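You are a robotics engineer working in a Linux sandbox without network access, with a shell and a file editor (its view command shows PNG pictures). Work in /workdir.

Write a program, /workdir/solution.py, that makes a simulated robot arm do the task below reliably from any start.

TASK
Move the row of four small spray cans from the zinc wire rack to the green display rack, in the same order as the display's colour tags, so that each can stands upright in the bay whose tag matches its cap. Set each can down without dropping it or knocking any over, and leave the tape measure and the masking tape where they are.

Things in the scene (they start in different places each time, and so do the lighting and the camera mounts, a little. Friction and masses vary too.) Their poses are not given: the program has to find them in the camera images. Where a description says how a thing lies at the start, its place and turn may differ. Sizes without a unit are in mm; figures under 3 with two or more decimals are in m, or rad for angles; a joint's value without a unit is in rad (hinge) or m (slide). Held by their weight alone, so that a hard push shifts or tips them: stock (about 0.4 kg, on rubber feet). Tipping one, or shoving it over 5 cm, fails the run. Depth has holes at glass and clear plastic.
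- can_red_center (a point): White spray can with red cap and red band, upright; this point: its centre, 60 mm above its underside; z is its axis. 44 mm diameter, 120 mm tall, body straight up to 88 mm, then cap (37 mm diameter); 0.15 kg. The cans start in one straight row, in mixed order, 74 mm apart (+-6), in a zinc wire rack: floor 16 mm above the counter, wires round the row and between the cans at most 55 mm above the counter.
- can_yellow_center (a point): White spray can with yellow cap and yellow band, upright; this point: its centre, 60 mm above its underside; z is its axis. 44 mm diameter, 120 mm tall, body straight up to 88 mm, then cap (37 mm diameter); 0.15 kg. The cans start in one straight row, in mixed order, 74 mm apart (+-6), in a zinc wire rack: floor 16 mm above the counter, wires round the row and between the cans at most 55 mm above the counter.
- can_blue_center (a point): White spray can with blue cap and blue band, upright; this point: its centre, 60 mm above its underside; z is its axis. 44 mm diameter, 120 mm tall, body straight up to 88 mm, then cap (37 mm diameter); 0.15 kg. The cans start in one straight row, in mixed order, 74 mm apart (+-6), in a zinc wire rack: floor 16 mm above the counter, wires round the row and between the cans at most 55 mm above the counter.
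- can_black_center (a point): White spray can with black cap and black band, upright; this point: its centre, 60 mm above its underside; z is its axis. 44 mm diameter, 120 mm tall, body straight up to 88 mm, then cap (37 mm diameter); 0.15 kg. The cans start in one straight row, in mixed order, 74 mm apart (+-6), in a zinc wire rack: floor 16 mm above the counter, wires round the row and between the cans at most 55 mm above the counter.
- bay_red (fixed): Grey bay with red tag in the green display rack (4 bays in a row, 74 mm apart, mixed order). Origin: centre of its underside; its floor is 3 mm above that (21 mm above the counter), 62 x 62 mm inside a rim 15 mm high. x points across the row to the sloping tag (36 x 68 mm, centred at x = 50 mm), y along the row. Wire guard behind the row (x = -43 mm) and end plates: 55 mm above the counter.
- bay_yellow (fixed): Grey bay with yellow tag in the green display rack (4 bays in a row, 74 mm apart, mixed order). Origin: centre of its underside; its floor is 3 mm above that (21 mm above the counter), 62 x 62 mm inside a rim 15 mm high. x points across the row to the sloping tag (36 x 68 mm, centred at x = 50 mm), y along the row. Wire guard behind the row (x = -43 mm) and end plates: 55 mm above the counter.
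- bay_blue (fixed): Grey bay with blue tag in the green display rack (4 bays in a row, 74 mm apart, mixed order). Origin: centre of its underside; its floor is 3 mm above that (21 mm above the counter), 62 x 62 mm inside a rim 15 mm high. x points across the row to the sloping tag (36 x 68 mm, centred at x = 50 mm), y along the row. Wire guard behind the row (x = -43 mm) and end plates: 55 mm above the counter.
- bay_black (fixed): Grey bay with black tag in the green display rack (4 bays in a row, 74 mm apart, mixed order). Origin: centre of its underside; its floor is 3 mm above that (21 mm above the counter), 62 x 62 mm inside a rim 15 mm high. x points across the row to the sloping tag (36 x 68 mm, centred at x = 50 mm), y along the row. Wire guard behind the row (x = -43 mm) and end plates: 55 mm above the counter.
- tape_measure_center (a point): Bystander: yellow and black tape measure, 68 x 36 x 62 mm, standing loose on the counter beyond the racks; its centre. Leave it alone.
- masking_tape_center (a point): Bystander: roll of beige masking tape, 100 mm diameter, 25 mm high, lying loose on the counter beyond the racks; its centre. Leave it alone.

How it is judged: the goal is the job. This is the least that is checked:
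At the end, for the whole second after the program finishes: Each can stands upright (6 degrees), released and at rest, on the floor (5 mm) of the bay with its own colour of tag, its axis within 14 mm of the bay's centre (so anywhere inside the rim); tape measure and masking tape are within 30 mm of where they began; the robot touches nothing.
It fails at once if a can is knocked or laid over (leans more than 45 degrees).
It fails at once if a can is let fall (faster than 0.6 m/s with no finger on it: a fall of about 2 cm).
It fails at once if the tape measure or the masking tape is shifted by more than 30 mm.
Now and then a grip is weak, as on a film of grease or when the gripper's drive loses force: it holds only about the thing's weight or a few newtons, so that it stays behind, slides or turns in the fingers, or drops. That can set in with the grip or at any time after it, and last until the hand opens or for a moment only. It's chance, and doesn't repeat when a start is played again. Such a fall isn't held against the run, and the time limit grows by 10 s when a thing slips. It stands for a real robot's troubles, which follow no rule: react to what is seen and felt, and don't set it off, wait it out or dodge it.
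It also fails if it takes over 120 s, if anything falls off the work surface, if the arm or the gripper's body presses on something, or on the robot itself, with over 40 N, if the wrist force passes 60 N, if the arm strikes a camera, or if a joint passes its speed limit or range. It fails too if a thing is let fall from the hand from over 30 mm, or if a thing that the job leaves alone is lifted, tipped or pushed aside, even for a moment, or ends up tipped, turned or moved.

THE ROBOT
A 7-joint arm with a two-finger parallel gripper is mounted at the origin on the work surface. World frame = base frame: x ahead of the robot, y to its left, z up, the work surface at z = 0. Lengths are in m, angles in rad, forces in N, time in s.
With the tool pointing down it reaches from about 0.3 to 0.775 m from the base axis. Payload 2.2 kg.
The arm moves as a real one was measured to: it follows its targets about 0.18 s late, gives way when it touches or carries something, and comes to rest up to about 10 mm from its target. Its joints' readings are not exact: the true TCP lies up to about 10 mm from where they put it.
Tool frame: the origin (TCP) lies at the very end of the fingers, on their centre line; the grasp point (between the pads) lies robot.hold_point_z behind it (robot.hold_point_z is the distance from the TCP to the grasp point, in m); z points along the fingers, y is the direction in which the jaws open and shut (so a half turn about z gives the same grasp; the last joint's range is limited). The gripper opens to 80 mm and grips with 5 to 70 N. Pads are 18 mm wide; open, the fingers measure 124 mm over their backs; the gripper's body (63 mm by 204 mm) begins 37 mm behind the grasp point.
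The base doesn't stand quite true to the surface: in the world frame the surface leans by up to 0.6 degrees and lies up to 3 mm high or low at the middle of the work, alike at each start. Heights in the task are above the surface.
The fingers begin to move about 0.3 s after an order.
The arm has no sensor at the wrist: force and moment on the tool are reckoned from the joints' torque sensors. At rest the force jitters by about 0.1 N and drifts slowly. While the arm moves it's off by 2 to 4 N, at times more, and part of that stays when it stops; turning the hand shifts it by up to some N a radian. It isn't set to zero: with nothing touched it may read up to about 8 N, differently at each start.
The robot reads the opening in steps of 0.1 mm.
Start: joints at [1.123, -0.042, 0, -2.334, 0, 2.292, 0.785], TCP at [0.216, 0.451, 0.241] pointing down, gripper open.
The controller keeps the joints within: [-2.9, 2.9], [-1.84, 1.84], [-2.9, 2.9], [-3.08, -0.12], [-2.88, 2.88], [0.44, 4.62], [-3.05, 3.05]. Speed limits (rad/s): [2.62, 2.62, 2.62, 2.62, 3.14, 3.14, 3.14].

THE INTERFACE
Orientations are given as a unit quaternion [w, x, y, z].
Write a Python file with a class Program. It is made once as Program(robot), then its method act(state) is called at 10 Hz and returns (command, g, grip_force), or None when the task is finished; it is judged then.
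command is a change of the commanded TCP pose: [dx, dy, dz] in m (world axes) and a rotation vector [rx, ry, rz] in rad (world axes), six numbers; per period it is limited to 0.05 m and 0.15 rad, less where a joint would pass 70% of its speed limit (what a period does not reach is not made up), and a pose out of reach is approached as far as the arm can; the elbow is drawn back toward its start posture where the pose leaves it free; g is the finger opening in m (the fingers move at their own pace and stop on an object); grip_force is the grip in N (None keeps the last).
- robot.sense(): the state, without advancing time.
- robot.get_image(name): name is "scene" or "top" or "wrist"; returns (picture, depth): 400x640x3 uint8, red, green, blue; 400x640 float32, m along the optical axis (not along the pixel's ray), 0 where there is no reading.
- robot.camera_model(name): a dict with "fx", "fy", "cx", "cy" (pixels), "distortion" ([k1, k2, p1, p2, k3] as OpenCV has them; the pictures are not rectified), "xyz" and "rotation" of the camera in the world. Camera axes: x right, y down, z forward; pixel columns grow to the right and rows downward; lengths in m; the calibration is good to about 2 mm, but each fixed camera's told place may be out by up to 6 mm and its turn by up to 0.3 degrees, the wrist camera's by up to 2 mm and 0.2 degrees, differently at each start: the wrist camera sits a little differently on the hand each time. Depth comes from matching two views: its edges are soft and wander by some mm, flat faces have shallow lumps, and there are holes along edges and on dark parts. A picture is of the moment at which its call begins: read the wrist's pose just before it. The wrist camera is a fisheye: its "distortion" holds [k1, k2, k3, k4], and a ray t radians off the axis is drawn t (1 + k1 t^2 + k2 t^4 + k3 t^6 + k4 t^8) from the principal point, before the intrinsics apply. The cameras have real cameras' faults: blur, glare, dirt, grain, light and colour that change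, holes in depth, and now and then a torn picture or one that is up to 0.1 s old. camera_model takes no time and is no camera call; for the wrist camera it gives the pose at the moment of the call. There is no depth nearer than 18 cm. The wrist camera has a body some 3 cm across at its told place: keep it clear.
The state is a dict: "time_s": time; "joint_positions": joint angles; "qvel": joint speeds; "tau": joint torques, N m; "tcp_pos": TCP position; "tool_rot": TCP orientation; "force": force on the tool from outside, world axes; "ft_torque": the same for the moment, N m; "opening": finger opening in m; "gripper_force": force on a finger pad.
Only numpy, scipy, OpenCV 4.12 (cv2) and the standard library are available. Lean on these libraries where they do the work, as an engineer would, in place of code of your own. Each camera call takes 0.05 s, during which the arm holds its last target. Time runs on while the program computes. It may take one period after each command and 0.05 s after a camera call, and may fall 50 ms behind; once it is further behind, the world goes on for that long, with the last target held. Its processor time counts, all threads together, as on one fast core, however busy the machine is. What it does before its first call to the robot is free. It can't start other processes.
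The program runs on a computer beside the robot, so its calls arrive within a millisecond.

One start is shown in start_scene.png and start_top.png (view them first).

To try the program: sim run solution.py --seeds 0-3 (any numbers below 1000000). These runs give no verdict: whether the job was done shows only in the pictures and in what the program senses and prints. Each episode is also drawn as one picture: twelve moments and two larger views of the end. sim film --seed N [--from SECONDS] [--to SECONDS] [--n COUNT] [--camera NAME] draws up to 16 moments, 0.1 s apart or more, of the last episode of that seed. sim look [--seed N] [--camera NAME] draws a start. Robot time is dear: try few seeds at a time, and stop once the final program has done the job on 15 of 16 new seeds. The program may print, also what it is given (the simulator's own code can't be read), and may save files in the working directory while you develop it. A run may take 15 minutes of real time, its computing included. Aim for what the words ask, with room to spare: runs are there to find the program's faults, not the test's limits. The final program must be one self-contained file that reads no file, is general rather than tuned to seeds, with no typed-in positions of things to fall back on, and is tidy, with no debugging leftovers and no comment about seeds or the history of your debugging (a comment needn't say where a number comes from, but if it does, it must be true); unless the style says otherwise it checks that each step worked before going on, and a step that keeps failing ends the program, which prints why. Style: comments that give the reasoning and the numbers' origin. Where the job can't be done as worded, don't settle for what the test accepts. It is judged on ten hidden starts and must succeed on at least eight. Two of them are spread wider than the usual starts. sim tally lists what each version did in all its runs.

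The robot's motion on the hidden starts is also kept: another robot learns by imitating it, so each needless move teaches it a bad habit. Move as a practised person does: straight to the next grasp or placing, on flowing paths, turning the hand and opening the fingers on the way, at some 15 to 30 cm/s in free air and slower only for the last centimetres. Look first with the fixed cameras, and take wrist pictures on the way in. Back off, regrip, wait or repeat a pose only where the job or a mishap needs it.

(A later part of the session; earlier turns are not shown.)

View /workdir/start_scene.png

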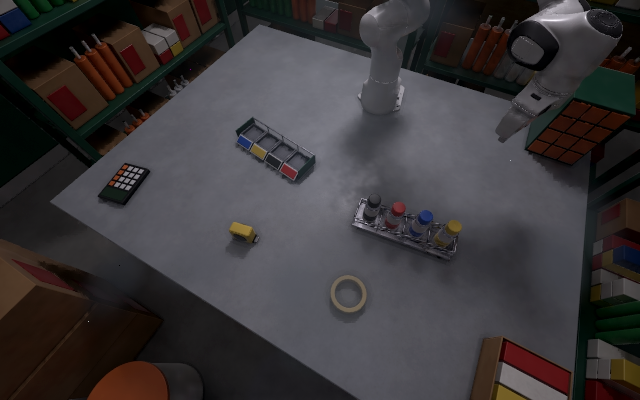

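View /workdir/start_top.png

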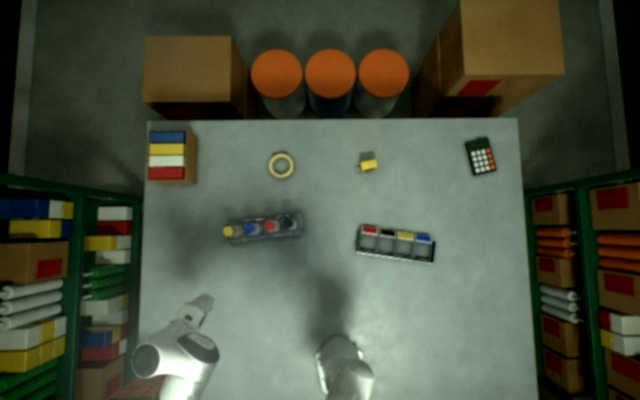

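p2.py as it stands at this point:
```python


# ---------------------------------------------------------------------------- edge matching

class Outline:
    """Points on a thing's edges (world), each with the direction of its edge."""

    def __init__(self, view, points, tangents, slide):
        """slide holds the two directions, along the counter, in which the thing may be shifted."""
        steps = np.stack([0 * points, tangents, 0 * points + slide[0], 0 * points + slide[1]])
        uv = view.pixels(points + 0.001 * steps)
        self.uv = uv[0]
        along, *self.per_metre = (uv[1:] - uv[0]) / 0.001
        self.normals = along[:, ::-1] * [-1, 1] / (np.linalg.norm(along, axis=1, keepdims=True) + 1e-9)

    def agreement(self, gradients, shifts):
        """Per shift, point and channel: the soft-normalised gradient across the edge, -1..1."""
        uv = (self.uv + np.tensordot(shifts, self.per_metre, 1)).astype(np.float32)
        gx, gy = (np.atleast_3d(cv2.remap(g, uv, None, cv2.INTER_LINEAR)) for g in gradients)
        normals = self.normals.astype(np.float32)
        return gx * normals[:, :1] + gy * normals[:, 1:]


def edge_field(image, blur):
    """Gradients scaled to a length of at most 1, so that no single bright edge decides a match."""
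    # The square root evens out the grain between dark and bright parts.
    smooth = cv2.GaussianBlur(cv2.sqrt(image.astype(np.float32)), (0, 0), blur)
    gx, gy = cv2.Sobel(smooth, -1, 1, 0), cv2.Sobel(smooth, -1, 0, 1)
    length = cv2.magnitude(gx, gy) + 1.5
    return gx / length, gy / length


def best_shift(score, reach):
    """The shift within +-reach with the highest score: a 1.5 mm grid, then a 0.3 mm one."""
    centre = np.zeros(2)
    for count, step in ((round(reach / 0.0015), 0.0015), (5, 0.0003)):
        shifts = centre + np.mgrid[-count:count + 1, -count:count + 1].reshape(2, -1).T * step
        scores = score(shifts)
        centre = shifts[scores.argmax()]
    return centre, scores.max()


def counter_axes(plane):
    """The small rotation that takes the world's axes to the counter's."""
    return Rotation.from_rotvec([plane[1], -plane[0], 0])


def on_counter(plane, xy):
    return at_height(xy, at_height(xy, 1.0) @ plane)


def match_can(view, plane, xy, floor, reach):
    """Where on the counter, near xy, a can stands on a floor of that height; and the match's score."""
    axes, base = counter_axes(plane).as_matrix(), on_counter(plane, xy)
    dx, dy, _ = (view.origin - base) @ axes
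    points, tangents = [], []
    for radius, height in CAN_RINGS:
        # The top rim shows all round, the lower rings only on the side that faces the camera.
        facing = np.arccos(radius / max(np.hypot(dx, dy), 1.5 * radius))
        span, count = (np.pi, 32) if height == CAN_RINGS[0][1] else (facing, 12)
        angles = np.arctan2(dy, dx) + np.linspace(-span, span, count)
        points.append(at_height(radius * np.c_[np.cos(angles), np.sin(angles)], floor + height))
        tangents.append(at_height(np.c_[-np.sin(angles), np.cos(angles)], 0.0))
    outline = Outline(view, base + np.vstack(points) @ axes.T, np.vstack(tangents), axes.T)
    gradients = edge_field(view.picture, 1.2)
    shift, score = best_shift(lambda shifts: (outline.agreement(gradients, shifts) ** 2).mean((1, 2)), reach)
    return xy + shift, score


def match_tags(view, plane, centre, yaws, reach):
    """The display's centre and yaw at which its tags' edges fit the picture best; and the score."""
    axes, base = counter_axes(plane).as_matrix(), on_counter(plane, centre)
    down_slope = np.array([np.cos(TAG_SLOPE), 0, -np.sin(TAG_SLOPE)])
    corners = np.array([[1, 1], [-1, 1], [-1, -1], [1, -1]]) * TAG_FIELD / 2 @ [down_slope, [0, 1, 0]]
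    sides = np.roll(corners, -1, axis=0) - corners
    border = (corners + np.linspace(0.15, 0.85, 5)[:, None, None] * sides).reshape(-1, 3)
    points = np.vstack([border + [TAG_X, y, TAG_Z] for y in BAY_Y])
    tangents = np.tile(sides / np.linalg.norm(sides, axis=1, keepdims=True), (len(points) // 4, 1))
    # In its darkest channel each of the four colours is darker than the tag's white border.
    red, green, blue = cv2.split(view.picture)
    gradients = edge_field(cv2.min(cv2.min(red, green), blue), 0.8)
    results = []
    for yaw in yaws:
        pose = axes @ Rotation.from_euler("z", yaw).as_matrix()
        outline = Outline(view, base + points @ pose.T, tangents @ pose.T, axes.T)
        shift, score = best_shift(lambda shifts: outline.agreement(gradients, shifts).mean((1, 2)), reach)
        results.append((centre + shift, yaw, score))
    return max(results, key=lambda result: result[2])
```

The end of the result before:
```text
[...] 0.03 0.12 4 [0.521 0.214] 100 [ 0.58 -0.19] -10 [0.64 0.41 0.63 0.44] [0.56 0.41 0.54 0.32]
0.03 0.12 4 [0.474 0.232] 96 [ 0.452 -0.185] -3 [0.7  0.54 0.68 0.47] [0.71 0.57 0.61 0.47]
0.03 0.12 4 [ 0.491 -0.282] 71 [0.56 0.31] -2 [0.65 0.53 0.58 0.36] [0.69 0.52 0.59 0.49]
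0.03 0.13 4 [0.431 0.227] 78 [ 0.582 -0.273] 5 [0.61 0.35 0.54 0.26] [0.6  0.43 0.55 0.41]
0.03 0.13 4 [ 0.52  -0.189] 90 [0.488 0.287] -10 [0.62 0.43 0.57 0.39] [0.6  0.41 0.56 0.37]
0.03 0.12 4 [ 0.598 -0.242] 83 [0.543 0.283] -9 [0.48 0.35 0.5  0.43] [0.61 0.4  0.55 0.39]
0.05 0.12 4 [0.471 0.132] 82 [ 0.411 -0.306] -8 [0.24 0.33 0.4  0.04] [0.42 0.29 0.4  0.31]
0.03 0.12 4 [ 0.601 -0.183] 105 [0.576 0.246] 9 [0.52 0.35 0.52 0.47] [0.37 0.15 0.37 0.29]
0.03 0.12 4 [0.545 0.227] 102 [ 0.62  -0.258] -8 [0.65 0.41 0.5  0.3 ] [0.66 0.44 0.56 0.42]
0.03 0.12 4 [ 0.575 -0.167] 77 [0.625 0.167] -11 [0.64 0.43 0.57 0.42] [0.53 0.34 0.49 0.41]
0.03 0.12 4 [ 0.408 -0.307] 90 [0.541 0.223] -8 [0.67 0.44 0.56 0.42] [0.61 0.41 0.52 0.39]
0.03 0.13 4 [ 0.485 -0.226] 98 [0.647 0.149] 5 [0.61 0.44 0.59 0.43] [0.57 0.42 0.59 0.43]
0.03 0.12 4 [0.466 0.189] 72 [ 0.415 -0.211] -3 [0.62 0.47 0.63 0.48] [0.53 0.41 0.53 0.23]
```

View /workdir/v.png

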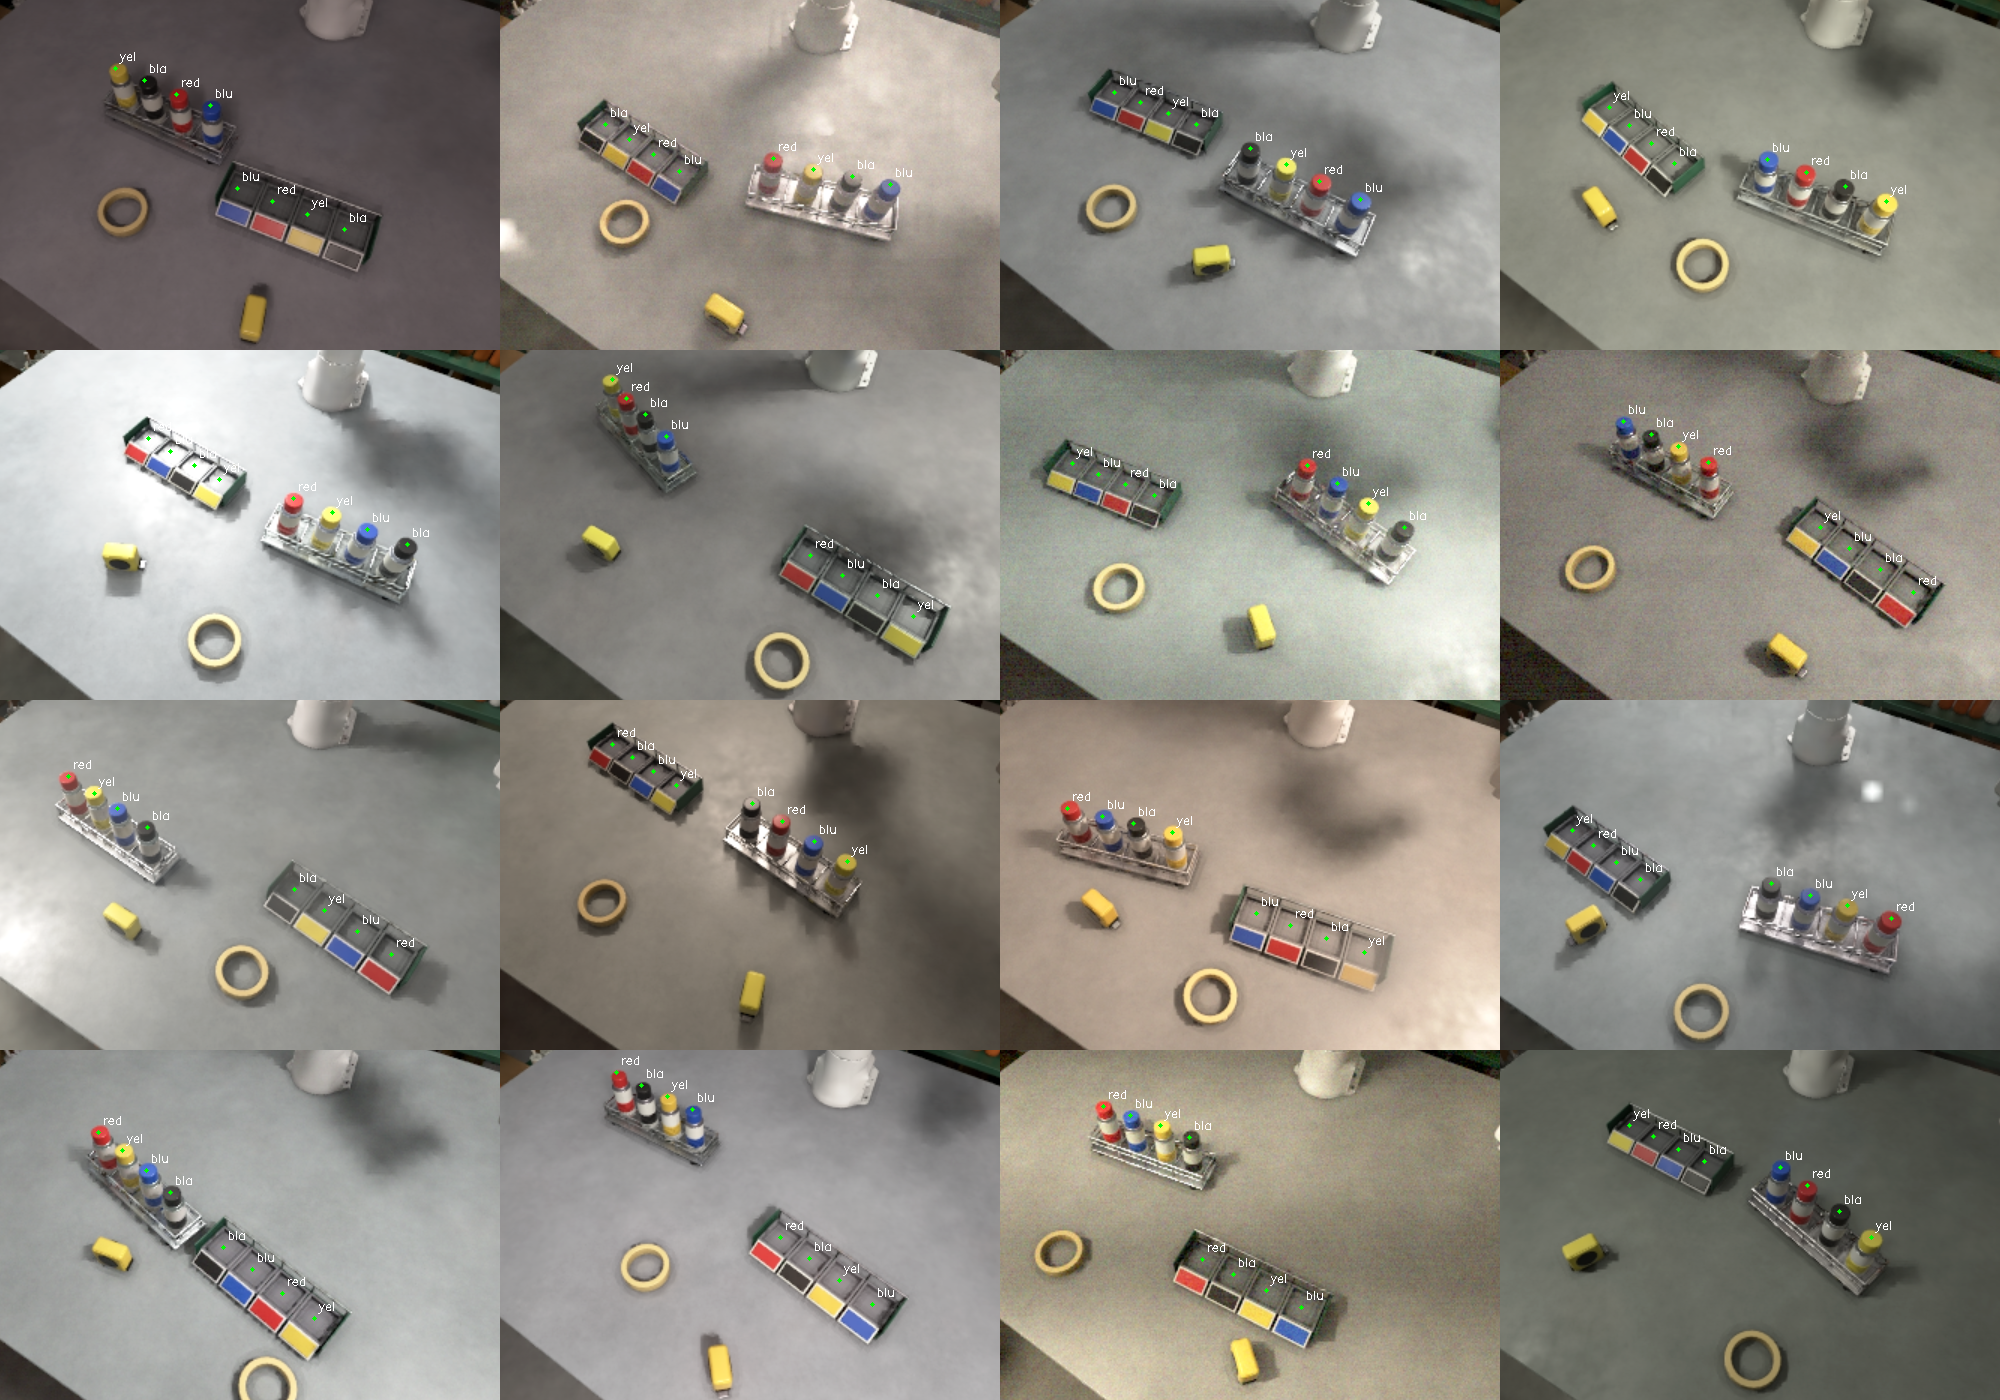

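```bash
cd /workdir; python3 - <<'E'
s=open('p2.py').read()
s=s.replace('''def match_can(view, plane, xy, floor, reach):
    """Where on the counter, near xy, a can stands on a floor of that height; and the match's score."""
    axes, base = counter_axes(plane).as_matrix(), on_counter(plane, xy)
    dx, dy, _ = (view.origin - base) @ axes''','''def match_can(view, foot, axes, slide, reach):
    """Shift a can's foot (centre of its underside) along the slide directions to fit the picture.

    Returns the foot and the match's score.
    """
    dx, dy, _ = (view.origin - foot) @ axes''')
s=s.replace("floor + height))","height))").replace("base + np.vstack(points) @ axes.T, np.vstack(tangents), axes.T)","foot + np.vstack(points) @ axes.T, np.vstack(tangents), slide)").replace("return xy + shift, score","return foot + shift @ slide, score")
open('p2.py','w').write(s)
E
cat > p3.py <<'E'


# ---------------------------------------------------------------------------- motion

def hand_pose(plane, yaw):
    """The hand pointing straight at the counter, its x axis (the camera's side) along yaw."""
    return counter_axes(plane) * Rotation.from_euler("xz", [np.pi, yaw])


class Path:
    """A line through waypoints, with its corners rounded and a speed for each point of it."""

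    STEP = 0.002

    def __init__(self, waypoints, rounding, end_speed):
        waypoints = np.array(waypoints)
        distance = np.r_[0, np.cumsum(np.linalg.norm(np.diff(waypoints, axis=0), axis=1))]
        even = np.linspace(0, distance[-1], int(distance[-1] / self.STEP) + 3)
        points = np.stack([np.interp(even, distance, column) for column in waypoints.T], axis=1)
        half = max(1, round(rounding / self.STEP))
        padded = np.pad(points, ((half, half), (0, 0)), "reflect", reflect_type="odd")
        self.points = ndimage.uniform_filter1d(padded, 2 * half + 1, axis=0)[half:-half]
        moves = np.diff(self.points, axis=0)
        lengths = np.linalg.norm(moves, axis=1) + 1e-9
        bend = np.linalg.norm(np.gradient(moves / lengths[:, None], axis=0), axis=1) / lengths
        to_go = np.cumsum(lengths[::-1])[::-1] - lengths / 2
        # Slower in bends, and slower in proportion to the distance left over the last 5 cm.
        speed = np.minimum(np.sqrt(ACCELERATION / (bend + 1e-6)), np.minimum(SPEED, end_speed + 5 * to_go))
        speed[0] = min(speed[0], np.sqrt(ACCELERATION * lengths[0] / 2))
        speed = np.sqrt((speed ** 2 + 2 * ACCELERATION * np.abs(to_go - to_go[:, None])).min(1))
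        self.times = np.r_[0, np.cumsum(lengths / speed)]
        self.duration = self.times[-1]
        across = np.r_[0, np.cumsum(np.linalg.norm(moves[:, :2], axis=1) + 0.1 * lengths)]
        self.shares = across / across[-1]

    def at(self, time):
        """The point at that time, and the share of the hand's turn that is done by then."""
        point = np.array([np.interp(time, self.times, column) for column in self.points.T])
        return point, np.interp(time, self.times, self.shares)


def route(start, goal, cans):
    """The shortest smooth curve in plan that takes a carried can past the standing ones.

    Going round them is no longer than lifting over them, and the can stays low all the way.
    Returns the curve, its cost (about its length) and its least distance to another can's axis.
    """
    chord = goal - start
    side = np.array([-chord[1], chord[0]]) / (np.linalg.norm(chord) + 1e-9)
    t = np.linspace(0, 1, 41)[:, None]
    bulges = np.mgrid[-8:9, -8:9].reshape(2, -1, 1, 1) * 0.035
    swerve = 3 * t * (1 - t) * ((1 - t) * bulges[0] + t * bulges[1])
    curves = start + t * t * (3 - 2 * t) * chord + swerve * side
    cost = np.linalg.norm(np.diff(curves, axis=1), axis=2).sum(1)
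    reach = np.linalg.norm(curves, axis=2)
    # Stay within reach, and prefer the robot's side of the racks: the bystanders are beyond them.
    cost += 10 * (np.maximum(0.31 - reach.min(1), 0) + np.maximum(reach.max(1) - 0.76, 0))
    cost += 1.5 * np.maximum(reach.mean(1) - reach[len(reach) // 2].mean(), 0)
    clearance = np.ones(len(curves))
    for can in cans:
        gaps = np.linalg.norm(curves - can, axis=2)
        # 35 mm of air if it can be had; a neighbour in the row is nearer than that to begin with.
        wanted = min(2 * CAN_RADIUS + 0.035, gaps[0, 0] - 0.003, gaps[0, -1] - 0.003)
        cost += 30 * np.maximum(wanted - gaps.min(1), 0)
        clearance = np.minimum(clearance, gaps.min(1))
    best = cost.argmin()
    return curves[best], cost[best], clearance[best]


class Servo:
    """Turns wanted poses into commands, making up for the arm's sag and friction.

    The arm's pose is compared with where its late response alone would have put it. What is left
    over is taken off the next targets, so the lag itself causes no overshoot.
    """

    # Fitted to a recorded free move: the arm is at a blend of its targets of 0.1 to 0.3 s ago.
    LAGS, WEIGHTS = np.array([0.1, 0.2, 0.3]), np.array([0.25, 0.52, 0.23])
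    GAIN = 0.3
    LIMIT = np.repeat([0.02, 0.06], 3)

    def __init__(self, state):
        self.position, self.attitude = np.array(state["tcp_pos"]), rotation(state["tool_rot"])
        self.times, self.totals = [state["time_s"]], [np.zeros(6)]
        self.error = np.zeros(6)

    def command(self, state, now, position, attitude, adapt):
        """adapt is False while the hand may touch something, which must not be taken for sag."""
        totals = np.array(self.totals[-12:])
        late = [np.interp(state["time_s"] - self.LAGS, self.times[-12:], t) @ self.WEIGHTS for t in totals.T]
        if adapt:
            seen = np.r_[state["tcp_pos"] - self.position,
                         (rotation(state["tool_rot"]) * self.attitude.inv()).as_rotvec()] + totals[-1] - late
            self.error = np.clip(self.error + self.GAIN * (seen - self.error), -self.LIMIT, self.LIMIT)
        shift = position - self.error[:3] - self.position
        twist = (Rotation.from_rotvec(-self.error[3:]) * attitude * self.attitude.inv()).as_rotvec()
        # Within the controller's limits per period, so that its target stays known here.
        shift *= min(1, 0.049 / (np.linalg.norm(shift) + 1e-9))
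        twist *= min(1, 0.14 / (np.linalg.norm(twist) + 1e-9))
        self.position, self.attitude = self.position + shift, Rotation.from_rotvec(twist) * self.attitude
        self.times += [now, now + PERIOD]
        self.totals += [totals[-1], totals[-1] + np.r_[shift, twist]]
        return np.r_[shift, twist]


# ---------------------------------------------------------------------------- the job

class Spot:
    """A place where a can stands or is to stand, refined by wrist sightings."""

    def __init__(self, xy, floor, yaw, plane):
        self.xy, self.floor, self.yaw, self.plane = np.array(xy), floor, yaw, plane
        self.sightings = []

    @property
    def axes(self):
        return counter_axes(self.plane).as_matrix()

    @property
    def foot(self):
        return on_counter(self.plane, self.xy) + self.floor * self.axes[:, 2]

    def sight(self, xy, plane):
        """The median of the last three sightings outvotes a stale or torn picture."""
        self.sightings.append(np.r_[on_counter(plane, xy), plane[:2]])
        middle = np.median(self.sightings[-3:], axis=0)
        self.xy, self.plane = middle[:2], np.r_[middle[3:], middle[2] - middle[3:] @ middle[:2]]

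    @property
    def confirmed(self):
        return sum(np.linalg.norm(seen[:2] - self.xy) < 0.0025 for seen in self.sightings[-3:]) >= 2


class Program:
    def __init__(self, robot):
        self.robot = robot
        self.steps = self.run()

    def act(self, state):
        self.state = state
        try:
            return next(self.steps, None)
        except Failure as failure:
            print("Giving up:", failure)
            return None

    def step(self, adapt=True):
        """The command for one period toward the wanted pose."""
        now = self.robot.sense()["time_s"]
        self.pushes.append(self.state["force"][2])
        return self.servo.command(self.state, now, self.position, self.attitude, adapt), self.opening, self.grip

    def push(self):
        """Upward force on the hand, against the last 1.5 s: the reading has a wandering offset."""
        return self.state["force"][2] - np.median(self.pushes[-15:])

    def wrist_view(self, spot):
        """A wrist picture, and the counter round the spot as it lies in the arm's own reckoning."""
        view = View(self.robot, "wrist")
        points = view.cloud(8)
        plane = fit_counter(points[np.linalg.norm(points[:, :2] - spot.xy, axis=1) < 0.25])
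        return view, spot.plane if plane is None else plane

    def sight_can(self, can):
        view, plane = self.wrist_view(can)
        guess = Spot(can.xy, can.floor, can.yaw, plane)
        foot, score = match_can(view, guess.foot, guess.axes, guess.axes.T[:2], 0.012 if can.confirmed else 0.027)
        dbg('can', can.xy + (foot - guess.foot)[:2], guess.foot[2], score)
        if score > 0.25:
            can.sight(can.xy + (foot - guess.foot)[:2], plane)

    def sight_bay(self, colour):
        bay, along = self.bays[colour], [0, BAY_Y[self.bay_numbers[colour]]]
        hand = self.robot.sense()
        view, plane = self.wrist_view(bay)
        yaw = self.display_yaw
        centre, _, _ = match_tags(view, plane, bay.xy - turn(yaw) @ along, [yaw], 0.027)
        centre, yaw, score = match_tags(view, plane, centre, yaw + np.radians(np.arange(-2, 2.1, 0.4)), 0.003)
        if score > 0.3:
            bay.sight(centre + turn(yaw) @ along, plane)
        tool = rotation(hand["tool_rot"])
        axes = tool.as_matrix() * [1, -1, -1]
        foot, held = match_can(view, hand["tcp_pos"] + tool.apply(self.load), axes, axes.T[::2], 0.024)
        dbg('bay', centre + turn(yaw) @ along, on_counter(plane, bay.xy)[2], np.degrees(yaw), score, 'held', tool.inv().apply(foot - hand["tcp_pos"]), held)

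    def travel(self, path, spot, look, watch):
        """Follow a path that ends with the load on the spot, steering to where sightings put it."""
        first, correction = self.attitude, np.zeros(3)
        clock = self.robot.sense()["time_s"] - PERIOD
        progress = waited = looked = 0.0
        while progress < path.duration:
            watch()
            offset = self.state["tcp_pos"] + rotation(self.state["tool_rot"]).apply(self.load) - spot.foot
            aside, above = np.linalg.norm(offset[:2]), offset[2]
            if aside < 0.13 and (above > 0.03 or not spot.confirmed) and self.state["time_s"] > looked + 0.2:
                looked = self.state["time_s"]
                look()
            now = self.robot.sense()["time_s"]
            elapsed, clock = min(now - clock, 0.16), now
            low = path.at(progress + elapsed)[0][2] - path.points[-1, 2] < 0.02 and progress > path.duration / 2
            if low and above > 0.015 and (aside > 0.005 or not spot.confirmed):
                waited += elapsed
                dbg('gate', aside, spot.confirmed)
                if waited > 3:
                    raise Failure("could not line up")
            else:
                progress += elapsed
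            point, share = path.at(progress)
            goal, last = self.pose_at(spot)
            correction += 0.6 * (goal - path.points[-1] - correction)
            self.position = point + share * correction
            self.attitude = Rotation.from_rotvec(share * (last * first.inv()).as_rotvec()) * first
            yield self.step()

    def pose_at(self, spot):
        attitude = hand_pose(spot.plane, spot.yaw)
        return spot.foot - attitude.apply(self.load), attitude

    def fetch(self, colour):
        can = self.cans[colour]
        self.load = GRIP_HEIGHT * UP
        goal, _ = self.pose_at(can)
        level = on_counter(can.plane, can.xy)[2] + EMPTY_LEVEL
        path = Path([self.position, at_height(self.position[:2], max(level, self.position[2])), at_height(goal[:2], level), goal], 0.06, 0.03)
        yield from self.travel(path, can, lambda: self.sight_can(can), lambda: None)
        self.opening = 0.0
        for count in range(20):
            yield self.step(adapt=count < 4)
            if count == 2:
                self.sight_can(can)
            if self.state["gripper_force"] > 0.5 * GRIP and self.state["opening"] < 0.046:
                break
        self.load = rotation(self.state["tool_rot"]).inv().apply(can.foot - self.state["tcp_pos"])
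        dbg('load', self.load)
        self.load[1] = 0

    def deliver(self, colour):
        bay = self.bays[colour]
        goal, _ = self.pose_at(bay)
        curve, _, clearance = route(self.position[:2], goal[:2], [c.xy for k, c in self.cans.items() if k != colour])
        dbg('clear', clearance)
        level = goal[2] - bay.floor + CARRY_LEVEL
        path = Path([self.position, *at_height(curve, level), goal], 0.044, 0.02)
        def watch():
            if self.state["opening"] < 0.03:
                raise Failure("lost")
        yield from self.travel(path, bay, lambda: self.sight_bay(colour), watch)
        for _ in range(12):
            if self.push() > 3.5:
                break
            self.position = self.position - 0.0015 * UP
            yield self.step(adapt=False)
        dbg('down', self.state["tcp_pos"] + rotation(self.state["tool_rot"]).apply(self.load) - bay.foot, self.push())
        self.position[2] = self.state["tcp_pos"][2]
        self.opening = OPEN
        for _ in range(20):
            yield self.step(adapt=False)
            if self.state["opening"] > 0.045:
                break
        self.cans[colour] = bay

    def run(self):
        self.servo = Servo(self.state)
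        self.position, self.attitude = self.servo.position, self.servo.attitude
        self.opening, self.grip, self.pushes = OPEN, GRIP, [self.state["force"][2]]
        survey = Survey(self.robot)
        places, row_yaw = survey.can_row()
        centre, self.display_yaw, self.bay_numbers = survey.display(places.values())
        plane = np.mean([plane for _, plane, _ in survey.views], axis=0)
        self.cans = {k: Spot(places[k], RACK_FLOOR, row_yaw % np.pi, plane) for k in COLOURS}
        self.bays = {k: Spot(centre + turn(self.display_yaw) @ [0, BAY_Y[n]], BAY_FLOOR, (self.display_yaw + np.pi / 2) % np.pi, plane) for k, n in self.bay_numbers.items()}
        for colour in sorted(COLOURS, key=lambda k: np.linalg.norm(places[k] - centre)):
            dbg(colour, self.cans[colour].foot, self.bays[colour].foot)
            yield from self.fetch(colour)
            yield from self.deliver(colour)
        for _ in range(6):
            self.position = self.position + 0.012 * UP
            yield self.step()

PERIOD, SPEED, ACCELERATION = 0.1, 0.28, 0.9
GRIP_HEIGHT, EMPTY_LEVEL, CARRY_LEVEL, OPEN, GRIP = 0.098, 0.195, 0.095, 0.068, 40
E
cat > dbg.py <<'E'

import pickle, os
_P=Program; _L=[]; _T=[0]
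def dbg(*a):
    _L.append('   %.2f '%_T[0]+' '.join(str(x) if isinstance(x,(str,bool,np.bool_,int)) or x is None else str(np.round(np.asarray(x,float),4).tolist()) for x in a)+'\n')
class _R:
    def __init__(s,r):
        s.r=r;s.hold_point_z=r.hold_point_z;s.sense=r.sense;s.camera_model=r.camera_model
        s.d='d/r%d'%int(r.camera_model('top')['xyz'][0]*1e7);os.makedirs(s.d,exist_ok=True);print(s.d)
        for f in os.listdir(s.d): os.remove(s.d+'/'+f)
    def get_image(s,n):
        st=s.r.sense();m=s.r.camera_model(n);x=s.r.get_image(n)
        with open(s.d+'/%06.2f_%s.pkl'%(st['time_s'],n),'wb') as f: pickle.dump({'st':st,n:(m,)+tuple(x)},f)
        return x
class Program(_P):
    def __init__(s,r):
        super().__init__(_R(r));s._f=open(s.robot.d+'/log','w')
    def act(s,st):
        _T[0]=st['time_s'];c=super().act(st)
        r=lambda v,n=1:' '.join('%6.1f'%x for x in v)
        _L.append('%.2f p %s | ref-p %s | F %s | op %.1f gf %.1f | %s\n'%(st['time_s'],r(st['tcp_pos']*1e3),r((s.position-st['tcp_pos'])*1e3),r(st['force']),st['opening']*1e3,st['gripper_force'],c and c[1:]))
        s._f.writelines(_L);s._f.flush();_L.clear()
        return c
E
cat p1.py p2.py p3.py dbg.py > dev.py; sim run dev.py --seeds 0; head -150 d/r4760091/log; grep '^  ' d/r4760091/log | tail -45
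```

```text
seed 0: ran (38.52 s, 0.17 s of it while the program computed)
  peaks (forces smoothed over 0.04 s; joint_speed as a share of its limit): {'wrist_N': 4.07, 'joint_speed': 0.42}
  printed:
    d/r4760091
seed 0 drawn, picture: /workdir/pics/film_19_0.png
1 run
   0.00 red [0.4089, 0.121, 0.0203] [0.5787, -0.2363, 0.0219]
0.00 p  216.6  451.0  241.9 | ref-p    2.2   -3.7   -0.5 | F    2.5    3.3   -5.5 | op 80.5 gf 0.0 | (0.068, 40)
0.37 p  216.7  451.0  241.9 | ref-p    8.5  -14.7   -1.9 | F    2.3    3.1   -5.5 | op 80.5 gf 0.0 | (0.068, 40)
0.47 p  217.3  450.7  241.9 | ref-p   18.7  -33.1   -4.3 | F    1.3    3.4   -6.0 | op 80.5 gf 0.0 | (0.068, 40)
0.57 p  220.8  448.0  241.0 | ref-p   29.2  -54.3   -6.4 | F    1.2    4.4   -5.9 | op 80.5 gf 0.0 | (0.068, 40)
0.67 p  228.8  438.5  237.6 | ref-p   35.1  -68.9   -6.1 | F    0.9    5.0   -5.6 | op 74.4 gf 0.0 | (0.068, 40)
0.77 p  242.1  420.8  233.4 | ref-p   35.8  -75.3   -5.1 | F    0.8    5.6   -5.7 | op 68.8 gf 0.0 | (0.068, 40)
0.87 p  258.7  397.4  230.1 | ref-p   33.1  -75.9   -4.8 | F    2.0    3.8   -6.0 | op 68.1 gf 0.0 | (0.068, 40)
0.97 p  275.2  371.4  227.9 | ref-p   30.7  -73.9   -5.7 | F    2.4    4.3   -6.8 | op 68.0 gf 0.0 | (0.068, 40)
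1.07 p  289.4  344.8  226.3 | ref-p   30.5  -71.4   -7.2 | F    2.1    3.5   -5.7 | op 68.0 gf 0.0 | (0.068, 40)
1.17 p  301.5  318.9  224.7 | ref-p   32.3  -69.6   -8.7 | F    1.3    4.1   -5.5 | op 68.0 gf 0.0 | (0.068, 40)
1.27 p  312.6  293.8  222.6 | ref-p   35.2  -68.5   -9.7 | F    1.6    3.7   -4.9 | op 68.0 gf 0.0 | (0.068, 40)
1.37 p  323.8  269.3  219.9 | ref-p   38.0  -68.1  -10.1 | F    0.7    4.8   -6.3 | op 68.0 gf 0.0 | (0.068, 40)
1.47 p  335.5  245.1  216.9 | ref-p   40.3  -67.9  -10.2 | F    1.4    4.1   -5.6 | op 68.0 gf 0.0 | (0.068, 40)
   1.57 can [0.4227, 0.1229] 0.0253 0.2951
1.57 p  348.0  221.1  213.7 | ref-p   53.3  -75.9  -14.5 | F   -0.0    4.4   -6.3 | op 68.0 gf 0.0 | (0.068, 40)
1.72 p  365.7  187.6  209.8 | ref-p   46.6  -55.8  -23.7 | F    1.1    4.2   -6.9 | op 68.0 gf 0.0 | (0.068, 40)
   1.82 can [0.423, 0.1214] 0.0252 0.3828
1.82 p  378.5  167.9  208.7 | ref-p   41.0  -45.9  -53.4 | F    1.7    3.8   -5.4 | op 68.0 gf 0.0 | (0.068, 40)
   1.97 gate 0.0311 True
1.97 p  396.3  139.5  200.1 | ref-p   23.6  -17.6  -44.6 | F    1.8    3.9   -5.0 | op 68.0 gf 0.0 | (0.068, 40)
   2.07 can [0.4223, 0.1213] 0.0247 0.4409
   2.07 gate 0.0183 True
2.07 p  403.7  129.2  186.9 | ref-p   16.4   -7.7  -31.4 | F    0.8    2.6   -6.5 | op 68.0 gf 0.0 | (0.068, 40)
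   2.22 gate 0.0127 True
2.22 p  407.2  123.2  163.4 | ref-p   12.9   -1.8   -8.0 | F   -0.2    4.1   -7.2 | op 68.0 gf 0.0 | (0.068, 40)
   2.32 can [0.4218, 0.1217] 0.0244 0.453
   2.32 gate 0.0131 True
2.32 p  407.0  122.3  154.6 | ref-p   12.9   -1.0    0.4 | F    0.2    4.2   -6.4 | op 68.0 gf 0.0 | (0.068, 40)
   2.47 gate 0.0111 True
2.47 p  408.8  122.5  151.8 | ref-p   11.0   -1.2    3.1 | F    0.4    4.1   -6.7 | op 68.0 gf 0.0 | (0.068, 40)
   2.57 can [0.4217, 0.1217] 0.0243 0.444
   2.57 gate 0.0085 True
2.57 p  411.2  122.5  153.1 | ref-p    8.3   -1.0    1.6 | F    1.1    3.6   -6.5 | op 68.0 gf 0.0 | (0.068, 40)
2.72 p  414.7  122.0  155.4 | ref-p    5.1   -1.0  -15.8 | F    0.9    3.9   -6.9 | op 68.0 gf 0.0 | (0.068, 40)
   2.82 can [0.4215, 0.1214] 0.0242 0.4564
2.82 p  416.0  121.7  155.8 | ref-p    3.7   -0.7  -28.5 | F    1.0    3.5   -5.9 | op 68.0 gf 0.0 | (0.068, 40)
2.97 p  415.7  121.4  149.1 | ref-p    4.0   -0.3  -26.2 | F    1.6    4.1   -5.0 | op 68.0 gf 0.0 | (0.068, 40)
3.07 p  415.7  121.3  140.7 | ref-p    4.0   -0.2  -18.4 | F    3.1    4.0   -6.1 | op 68.0 gf 0.0 | (0.068, 40)
3.17 p  415.8  121.1  131.4 | ref-p    3.8   -0.0   -9.1 | F    1.7    3.3   -6.9 | op 68.0 gf 0.0 | (0.0, 40)
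3.27 p  416.5  121.0  124.6 | ref-p    3.1    0.1   -2.3 | F    1.1    3.6   -5.3 | op 68.0 gf 0.0 | (0.0, 40)
3.37 p  417.8  121.0  121.2 | ref-p    1.9    0.1    1.0 | F    0.2    3.0   -5.6 | op 68.0 gf 0.0 | (0.0, 40)
   3.47 can [0.4205, 0.122] 0.0238 0.437
3.47 p  419.1  121.0  120.6 | ref-p    0.6    0.1    1.7 | F   -0.4    4.1   -5.5 | op 68.0 gf 0.0 | (0.0, 40)
3.62 p  420.5  121.0  121.3 | ref-p   -0.9    0.1    1.0 | F   -0.4    3.9   -5.9 | op 57.2 gf 0.0 | (0.0, 40)
3.72 p  420.9  120.9  121.5 | ref-p   -1.3    0.2    0.8 | F   -0.3    4.1   -6.2 | op 47.3 gf 0.0 | (0.0, 40)
3.82 p  420.9  121.0  121.5 | ref-p   -1.3    0.1    0.8 | F   -0.5    3.9   -5.6 | op 37.4 gf 0.4 | (0.0, 40)
   3.92 load [0.0001, -0.0013, 0.0972]
   3.92 clear 0.0713
3.92 p  421.0  121.1  121.4 | ref-p   -1.3    0.0    5.2 | F   -0.3    3.8   -6.3 | op 36.3 gf 39.7 | (0.0, 40)
4.02 p  421.0  121.0  121.4 | ref-p   -1.4    0.1   17.9 | F   -1.0    4.0   -5.8 | op 36.3 gf 39.8 | (0.0, 40)
4.12 p  421.3  121.1  121.6 | ref-p   -1.3   -1.0   39.2 | F   -0.4    3.8   -8.1 | op 36.3 gf 39.8 | (0.0, 40)
4.22 p  422.5  121.6  123.2 | ref-p    0.5   -8.0   55.2 | F    0.6    4.4   -9.3 | op 36.3 gf 39.8 | (0.0, 40)
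4.32 p  424.0  122.6  131.3 | ref-p    4.5  -21.4   57.7 | F    0.2    4.6  -11.0 | op 36.3 gf 39.8 | (0.0, 40)
4.42 p  427.0  121.7  147.5 | ref-p   10.4  -40.7   45.6 | F    0.3    5.5   -9.7 | op 36.3 gf 39.8 | (0.0, 40)
4.52 p  431.3  115.4  166.9 | ref-p   17.5  -59.9   26.2 | F    0.3    4.6   -6.9 | op 36.3 gf 39.8 | (0.0, 40)
4.62 p  436.5  101.8  183.2 | ref-p   23.6  -71.9    9.9 | F   -1.1    5.7   -6.8 | op 36.3 gf 39.8 | (0.0, 40)
4.72 p  443.2   80.0  192.7 | ref-p   28.3  -75.7    0.4 | F    0.6    5.2   -6.0 | op 36.3 gf 39.8 | (0.0, 40)
4.82 p  450.7   53.2  196.7 | ref-p   32.2  -74.5   -3.6 | F    0.9    4.1   -7.8 | op 36.3 gf 39.8 | (0.0, 40)
4.92 p  458.0   25.4  198.9 | ref-p   36.2  -72.3   -5.8 | F    1.0    4.4   -7.7 | op 36.3 gf 39.8 | (0.0, 40)
5.02 p  466.4   -1.4  199.9 | ref-p   39.2  -71.0   -6.8 | F   -0.4    4.2   -8.1 | op 36.3 gf 39.8 | (0.0, 40)
5.12 p  476.1  -27.2  200.0 | ref-p   40.8  -70.9   -6.9 | F   -0.6    3.6   -7.9 | op 36.3 gf 39.8 | (0.0, 40)
5.22 p  487.1  -51.6  199.3 | ref-p   41.2  -72.1   -6.2 | F   -0.0    3.8   -6.7 | op 36.3 gf 39.8 | (0.0, 40)
5.32 p  499.0  -75.2  198.1 | ref-p   40.7  -74.0   -5.0 | F    0.4    4.7   -9.6 | op 36.3 gf 39.8 | (0.0, 40)
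5.42 p  511.4  -99.1  196.9 | ref-p   39.6  -75.7   -3.8 | F   -0.8    3.6   -8.0 | op 36.3 gf 39.8 | (0.0, 40)
   5.52 bay [0.5932, -0.2352] 0.009 5.8 0.4831 held [-0.0065, -0.0, 0.0921] 0.0742
5.52 p  523.9 -123.8  195.8 | ref-p   50.2  -85.5    0.0 | F    0.1    3.3   -8.0 | op 36.3 gf 39.8 | (0.0, 40)
5.67 p  540.8 -160.7  194.6 | ref-p   43.2  -62.9   -4.8 | F    0.7    3.3   -8.0 | op 36.3 gf 39.8 | (0.0, 40)
   5.77 bay [0.5927, -0.2368] 0.0081 6.2 0.5674 held [0.0256, -0.0, 0.1227] 0.0993
5.77 p  553.8 -183.6  195.4 | ref-p   36.5  -51.0  -29.9 | F   -1.4    4.4   -7.7 | op 36.3 gf 39.8 | (0.0, 40)
5.92 p  573.1 -212.6  193.6 | ref-p   17.9  -22.5  -44.8 | F    0.3    0.9   -6.5 | op 36.3 gf 39.8 | (0.0, 40)
   6.02 bay [0.5919, -0.2373] 0.0073 6.2 0.6638 held [0.0205, 0.0, 0.1002] 0.1081
   6.02 gate 0.0165 True
6.02 p  580.9 -222.5  183.5 | ref-p   10.3  -13.0  -34.9 | F   -0.3    3.7   -6.6 | op 36.3 gf 39.8 | (0.0, 40)
   6.17 gate 0.0111 True
6.17 p  586.2 -227.7  156.9 | ref-p    5.0   -8.0   -8.3 | F    0.4    3.6   -8.5 | op 36.3 gf 39.8 | (0.0, 40)
   6.27 gate 0.0095 True
6.27 p  588.6 -228.4  144.2 | ref-p    2.7   -7.4    4.3 | F   -0.4    3.2  -10.1 | op 36.3 gf 39.8 | (0.0, 40)
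6.37 p  591.3 -228.7  140.1 | ref-p   -0.1   -7.1   -1.9 | F    0.2    4.2   -8.7 | op 36.3 gf 39.8 | (0.0, 40)
   6.47 gate 0.0063 True
6.47 p  593.8 -229.9  141.5 | ref-p   -2.6   -5.9   -3.3 | F   -0.7    4.1   -7.2 | op 36.3 gf 39.8 | (0.0, 40)
   6.57 gate 0.0054 True
6.57 p  595.4 -231.8  142.0 | ref-p   -4.2   -4.0   -3.8 | F   -0.9    3.8   -7.9 | op 36.3 gf 39.8 | (0.0, 40)
   6.67 gate 0.0051 True
6.67 p  595.9 -233.4  141.6 | ref-p   -4.6   -2.4   -3.4 | F   -0.7    4.4   -7.5 | op 36.3 gf 39.8 | (0.0, 40)
6.77 p  596.2 -234.6  141.4 | ref-p   -4.9   -1.2   -9.4 | F   -1.0    4.4   -8.1 | op 36.3 gf 39.8 | (0.0, 40)
6.87 p  596.5 -235.2  141.0 | ref-p   -5.2   -0.6  -12.8 | F   -1.5    5.0   -8.1 | op 36.3 gf 39.8 | (0.0, 40)
6.97 p  597.2 -235.2  139.6 | ref-p   -5.9   -0.6  -13.2 | F   -1.5    4.3   -7.2 | op 36.3 gf 39.8 | (0.0, 40)
7.07 p  597.7 -235.3  135.9 | ref-p   -6.4   -0.5  -11.0 | F   -1.3    4.1   -7.8 | op 36.3 gf 39.8 | (0.0, 40)
7.17 p  597.4 -235.5  131.4 | ref-p   -6.1   -0.3   -8.0 | F   -0.7    4.4   -6.9 | op 36.3 gf 39.8 | (0.0, 40)
7.27 p  597.0 -235.6  127.7 | ref-p   -5.7   -0.2   -5.8 | F   -0.1    4.7   -8.1 | op 36.3 gf 39.8 | (0.0, 40)
7.37 p  596.9 -235.8  125.4 | ref-p   -5.6   -0.0   -5.1 | F   -0.2    3.6   -8.1 | op 36.3 gf 39.8 | (0.0, 40)
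   7.47 down [0.0065, 0.001, -0.0012] 5.0538
7.47 p  597.2 -236.1  125.2 | ref-p   -5.9    0.3    0.0 | F   -1.1    3.6   -2.8 | op 36.3 gf 39.8 | (0.068, 40)
7.57 p  597.3 -236.4  125.2 | ref-p   -6.0    0.6   -0.0 | F   -0.5    4.1   -3.6 | op 36.3 gf 39.8 | (0.068, 40)
7.67 p  597.3 -236.4  125.3 | ref-p   -6.0    0.6   -0.1 | F    0.2    4.2   -5.3 | op 36.3 gf 39.8 | (0.068, 40)
7.77 p  597.3 -236.4  125.3 | ref-p   -6.0    0.6   -0.1 | F    0.4    4.2   -5.5 | op 36.3 gf 39.8 | (0.068, 40)
7.87 p  597.4 -236.5  125.1 | ref-p   -6.1    0.7    0.0 | F    0.9    3.9   -6.3 | op 42.6 gf 0.0 | (0.068, 40)
   7.97 blue [0.422, 0.1922, 0.021] [0.5852, -0.31, 0.0212]
7.97 p  597.4 -236.8  125.0 | ref-p   -6.1    1.0    4.5 | F    0.7    3.7   -6.2 | op 52.1 gf 0.0 | (0.068, 40)
8.07 p  597.4 -237.0  124.9 | ref-p   -6.1    1.3   17.4 | F    0.9    4.0   -6.1 | op 62.1 gf 0.0 | (0.068, 40)
8.17 p  597.4 -237.6  125.7 | ref-p   -7.2    4.7   37.9 | F    0.6    4.0   -6.9 | op 67.3 gf 0.0 | (0.068, 40)
8.27 p  598.5 -238.6  130.8 | ref-p  -11.9   14.8   51.6 | F   -0.7    3.3   -7.1 | op 67.9 gf 0.0 | (0.068, 40)
8.37 p  599.2 -238.2  142.9 | ref-p  -18.6   29.4   51.3 | F   -0.2    2.2   -7.6 | op 68.0 gf 0.0 | (0.068, 40)
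8.47 p  599.0 -234.5  161.9 | ref-p  -27.5   48.5   37.9 | F    0.8    2.3   -6.8 | op 68.0 gf 0.0 | (0.068, 40)
8.57 p  596.2 -225.5  182.0 | ref-p  -34.9   65.5   18.0 | F    0.2    2.3   -5.0 | op 68.0 gf 0.0 | (0.068, 40)
8.67 p  590.0 -209.0  196.7 | ref-p  -39.0   75.0    3.3 | F   -0.8    2.2   -5.3 | op 68.0 gf 0.0 | (0.068, 40)
8.77 p  580.7 -184.6  203.2 | ref-p  -40.0   76.7   -3.1 | F    0.6    2.0   -5.5 | op 68.0 gf 0.0 | (0.068, 40)
8.87 p  568.5 -155.6  203.2 | ref-p  -38.2   73.7   -3.1 | F   -0.0    3.4   -5.6 | op 68.0 gf 0.0 | (0.068, 40)
8.97 p  556.2 -126.5  200.7 | ref-p  -36.2   70.6   -0.7 | F   -0.3    2.3   -5.7 | op 68.0 gf 0.0 | (0.068, 40)
9.07 p  543.9  -99.0  198.2 | ref-p  -34.3   69.2    1.8 | F   -0.5    2.1   -5.5 | op 68.0 gf 0.0 | (0.068, 40)
9.17 p  531.8  -73.4  196.8 | ref-p  -32.5   69.6    3.2 | F    0.4    3.7   -5.8 | op 68.0 gf 0.0 | (0.068, 40)
9.27 p  519.9  -48.6  196.8 | ref-p  -30.9   70.9    3.2 | F    0.0    3.9   -4.5 | op 68.0 gf 0.0 | (0.068, 40)
9.37 p  508.3  -23.8  197.7 | ref-p  -29.6   72.1    2.3 | F    1.1    3.8   -7.0 | op 68.0 gf 0.0 | (0.068, 40)
9.47 p  496.9    1.3  198.8 | ref-p  -28.5   73.0    1.2 | F    1.4    2.4   -6.6 | op 68.0 gf 0.0 | (0.068, 40)
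9.57 p  485.8   26.7  199.8 | ref-p  -27.7   73.7    0.2 | F   -0.4    3.2   -5.7 | op 68.0 gf 0.0 | (0.068, 40)
9.67 p  474.8   52.0  200.3 | ref-p  -27.0   74.3   -0.3 | F   -0.3    1.7   -5.0 | op 68.0 gf 0.0 | (0.068, 40)
   9.77 can [0.4343, 0.1921] 0.0235 0.262
9.77 p  464.1   77.3  200.5 | ref-p  -25.1   85.9   -4.1 | F   -0.6    3.0   -5.3 | op 68.0 gf 0.0 | (0.068, 40)
9.92 p  449.4  112.4  200.5 | ref-p  -14.1   66.6  -14.8 | F    0.7    2.8   -4.0 | op 68.0 gf 0.0 | (0.068, 40)
   10.02 can [0.4328, 0.1936] 0.0247 0.2404
10.02 p  442.5  134.7  199.8 | ref-p  -10.6   56.4  -42.9 | F   -0.3    3.3   -6.2 | op 68.0 gf 0.0 | (0.068, 40)
   10.17 gate 0.0272 False
10.17 p  431.3  165.5  195.0 | ref-p    1.0   25.6  -38.0 | F    1.3    5.0   -5.3 | op 68.0 gf 0.0 | (0.068, 40)
   10.27 can [0.4337, 0.1939] 0.0252 0.3764
   10.27 gate 0.0172 True
10.27 p  427.0  175.9  185.4 | ref-p    5.3   15.6  -27.9 | F    0.7    3.3   -5.3 | op 68.0 gf 0.0 | (0.068, 40)
   10.42 gate 0.0141 True
10.42 p  424.5  181.0  166.3 | ref-p    7.7   10.6   -8.6 | F    0.7    4.2   -6.3 | op 68.0 gf 0.0 | (0.068, 40)
   10.52 can [0.434, 0.1948] 0.0251 0.4191
   10.52 gate 0.0139 True
10.52 p  424.4  181.4  159.2 | ref-p    7.8   10.6   -1.1 | F    0.7    4.8   -6.8 | op 68.0 gf 0.0 | (0.068, 40)
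   10.67 gate 0.0143 True
10.67 p  424.6  181.6  156.3 | ref-p    7.5   10.6    2.0 | F    1.3    3.9   -5.5 | op 68.0 gf 0.0 | (0.068, 40)
   10.77 can [0.434, 0.1948] 0.0251 0.4099
   10.77 gate 0.013 True
10.77 p  425.0  182.6  156.8 | ref-p    7.1   10.0    1.6 | F    0.5    4.0   -5.4 | op 68.0 gf 0.0 | (0.068, 40)
   10.92 gate 0.0102 True
10.92 p  426.5  185.5  158.7 | ref-p    5.7    7.4   -0.2 | F    0.7    4.3   -5.7 | op 68.0 gf 0.0 | (0.068, 40)
   11.02 can [0.434, 0.1948] 0.0251 0.401
   11.02 gate 0.0081 True
11.02 p  427.4  187.1  159.7 | ref-p    4.7    5.9   -1.2 | F    0.9    3.8   -6.5 | op 68.0 gf 0.0 | (0.068, 40)
   11.17 gate 0.0055 True
11.17 p  428.9  189.1  160.1 | ref-p    3.3    3.9   -1.7 | F    0.0    3.4   -6.8 | op 68.0 gf 0.0 | (0.068, 40)
   11.27 can [0.434, 0.1948] 0.0251 0.3923
11.27 p  429.7  189.9  159.8 | ref-p    2.1    4.2  -23.1 | F   -0.4    3.4   -6.9 | op 68.0 gf 0.0 | (0.068, 40)
11.42 p  430.7  190.7  158.7 | ref-p    1.1    3.3  -29.7 | F   -0.1    3.3   -6.0 | op 68.0 gf 0.0 | (0.068, 40)
   11.52 can [0.4337, 0.1948] 0.025 0.3814
11.52 p  430.4  191.5  153.2 | ref-p    1.4    2.5  -30.1 | F    0.5    3.8   -5.3 | op 68.0 gf 0.0 | (0.068, 40)
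11.67 p  429.6  192.8  137.1 | ref-p    2.3    1.3  -14.1 | F    0.8    3.7   -6.1 | op 68.0 gf 0.0 | (0.0, 40)
   21.37 clear 0.0712
   24.07 bay [0.6041, -0.3867] 0.008 5.4 0.3517 held [0.0218, 0.0, 0.0724] 0.0798
   24.32 bay [0.6038, -0.3855] 0.0071 5.0 0.2991 held [0.0227, -0.0, 0.1219] 0.0979
   24.47 gate 0.026 False
   24.57 bay [0.6034, -0.3861] 0.0069 5.4 0.5243 held [0.0248, 0.0, 0.1204] 0.1015
   24.57 gate 0.0146 True
   24.72 gate 0.0096 True
   24.82 gate 0.007 True
   25.32 gate 0.0059 True
   25.82 down [0.0055, -0.0006, -0.0009] 3.7088
   26.32 black [0.4568, 0.3363, 0.0224] [0.5723, -0.1626, 0.0226]
   29.12 can [0.4712, 0.3361] 0.0259 0.3204
   29.37 can [0.4718, 0.3397] 0.0269 0.4096
   29.52 gate 0.0374 True
   29.62 can [0.4712, 0.3391] 0.0271 0.4054
   29.62 gate 0.0241 True
   29.77 gate 0.0147 True
   29.87 gate 0.0116 True
   29.97 gate 0.0096 True
   30.07 can [0.4709, 0.3388] 0.0269 0.5076
   30.07 gate 0.0081 True
   30.22 gate 0.006 True
   30.32 can [0.4709, 0.3391] 0.027 0.5252
   30.32 gate 0.0052 True
   30.47 gate 0.005 True
   30.57 can [0.4709, 0.3391] 0.027 0.5238
   30.57 gate 0.0052 True
   30.72 gate 0.0055 True
   30.82 can [0.4709, 0.3391] 0.027 0.5225
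   30.82 gate 0.0055 True
   31.07 can [0.4709, 0.3391] 0.027 0.5154
   31.72 can [0.4697, 0.3394] 0.0269 0.5294
   32.17 load [-0.0026, -0.0013, 0.0978]
   32.17 clear 0.0787
   34.27 bay [0.5873, -0.1582] 0.0091 5.0 0.2698 held [-0.0083, -0.0, 0.09] 0.0785
   34.52 bay [0.5859, -0.1627] 0.0083 5.4 0.4572 held [0.0226, -0.0, 0.0768] 0.0869
   34.67 gate 0.0289 False
   34.77 bay [0.5856, -0.1623] 0.0077 5.8 0.4935 held [0.022, 0.0, 0.0777] 0.099
   34.77 gate 0.0211 True
   34.92 gate 0.0133 True
   35.02 gate 0.011 True
   35.12 gate 0.0091 True
   35.22 gate 0.0071 True
   35.32 gate 0.0052 True
   36.12 down [0.0045, 0.0023, -0.0007] 5.3346
```

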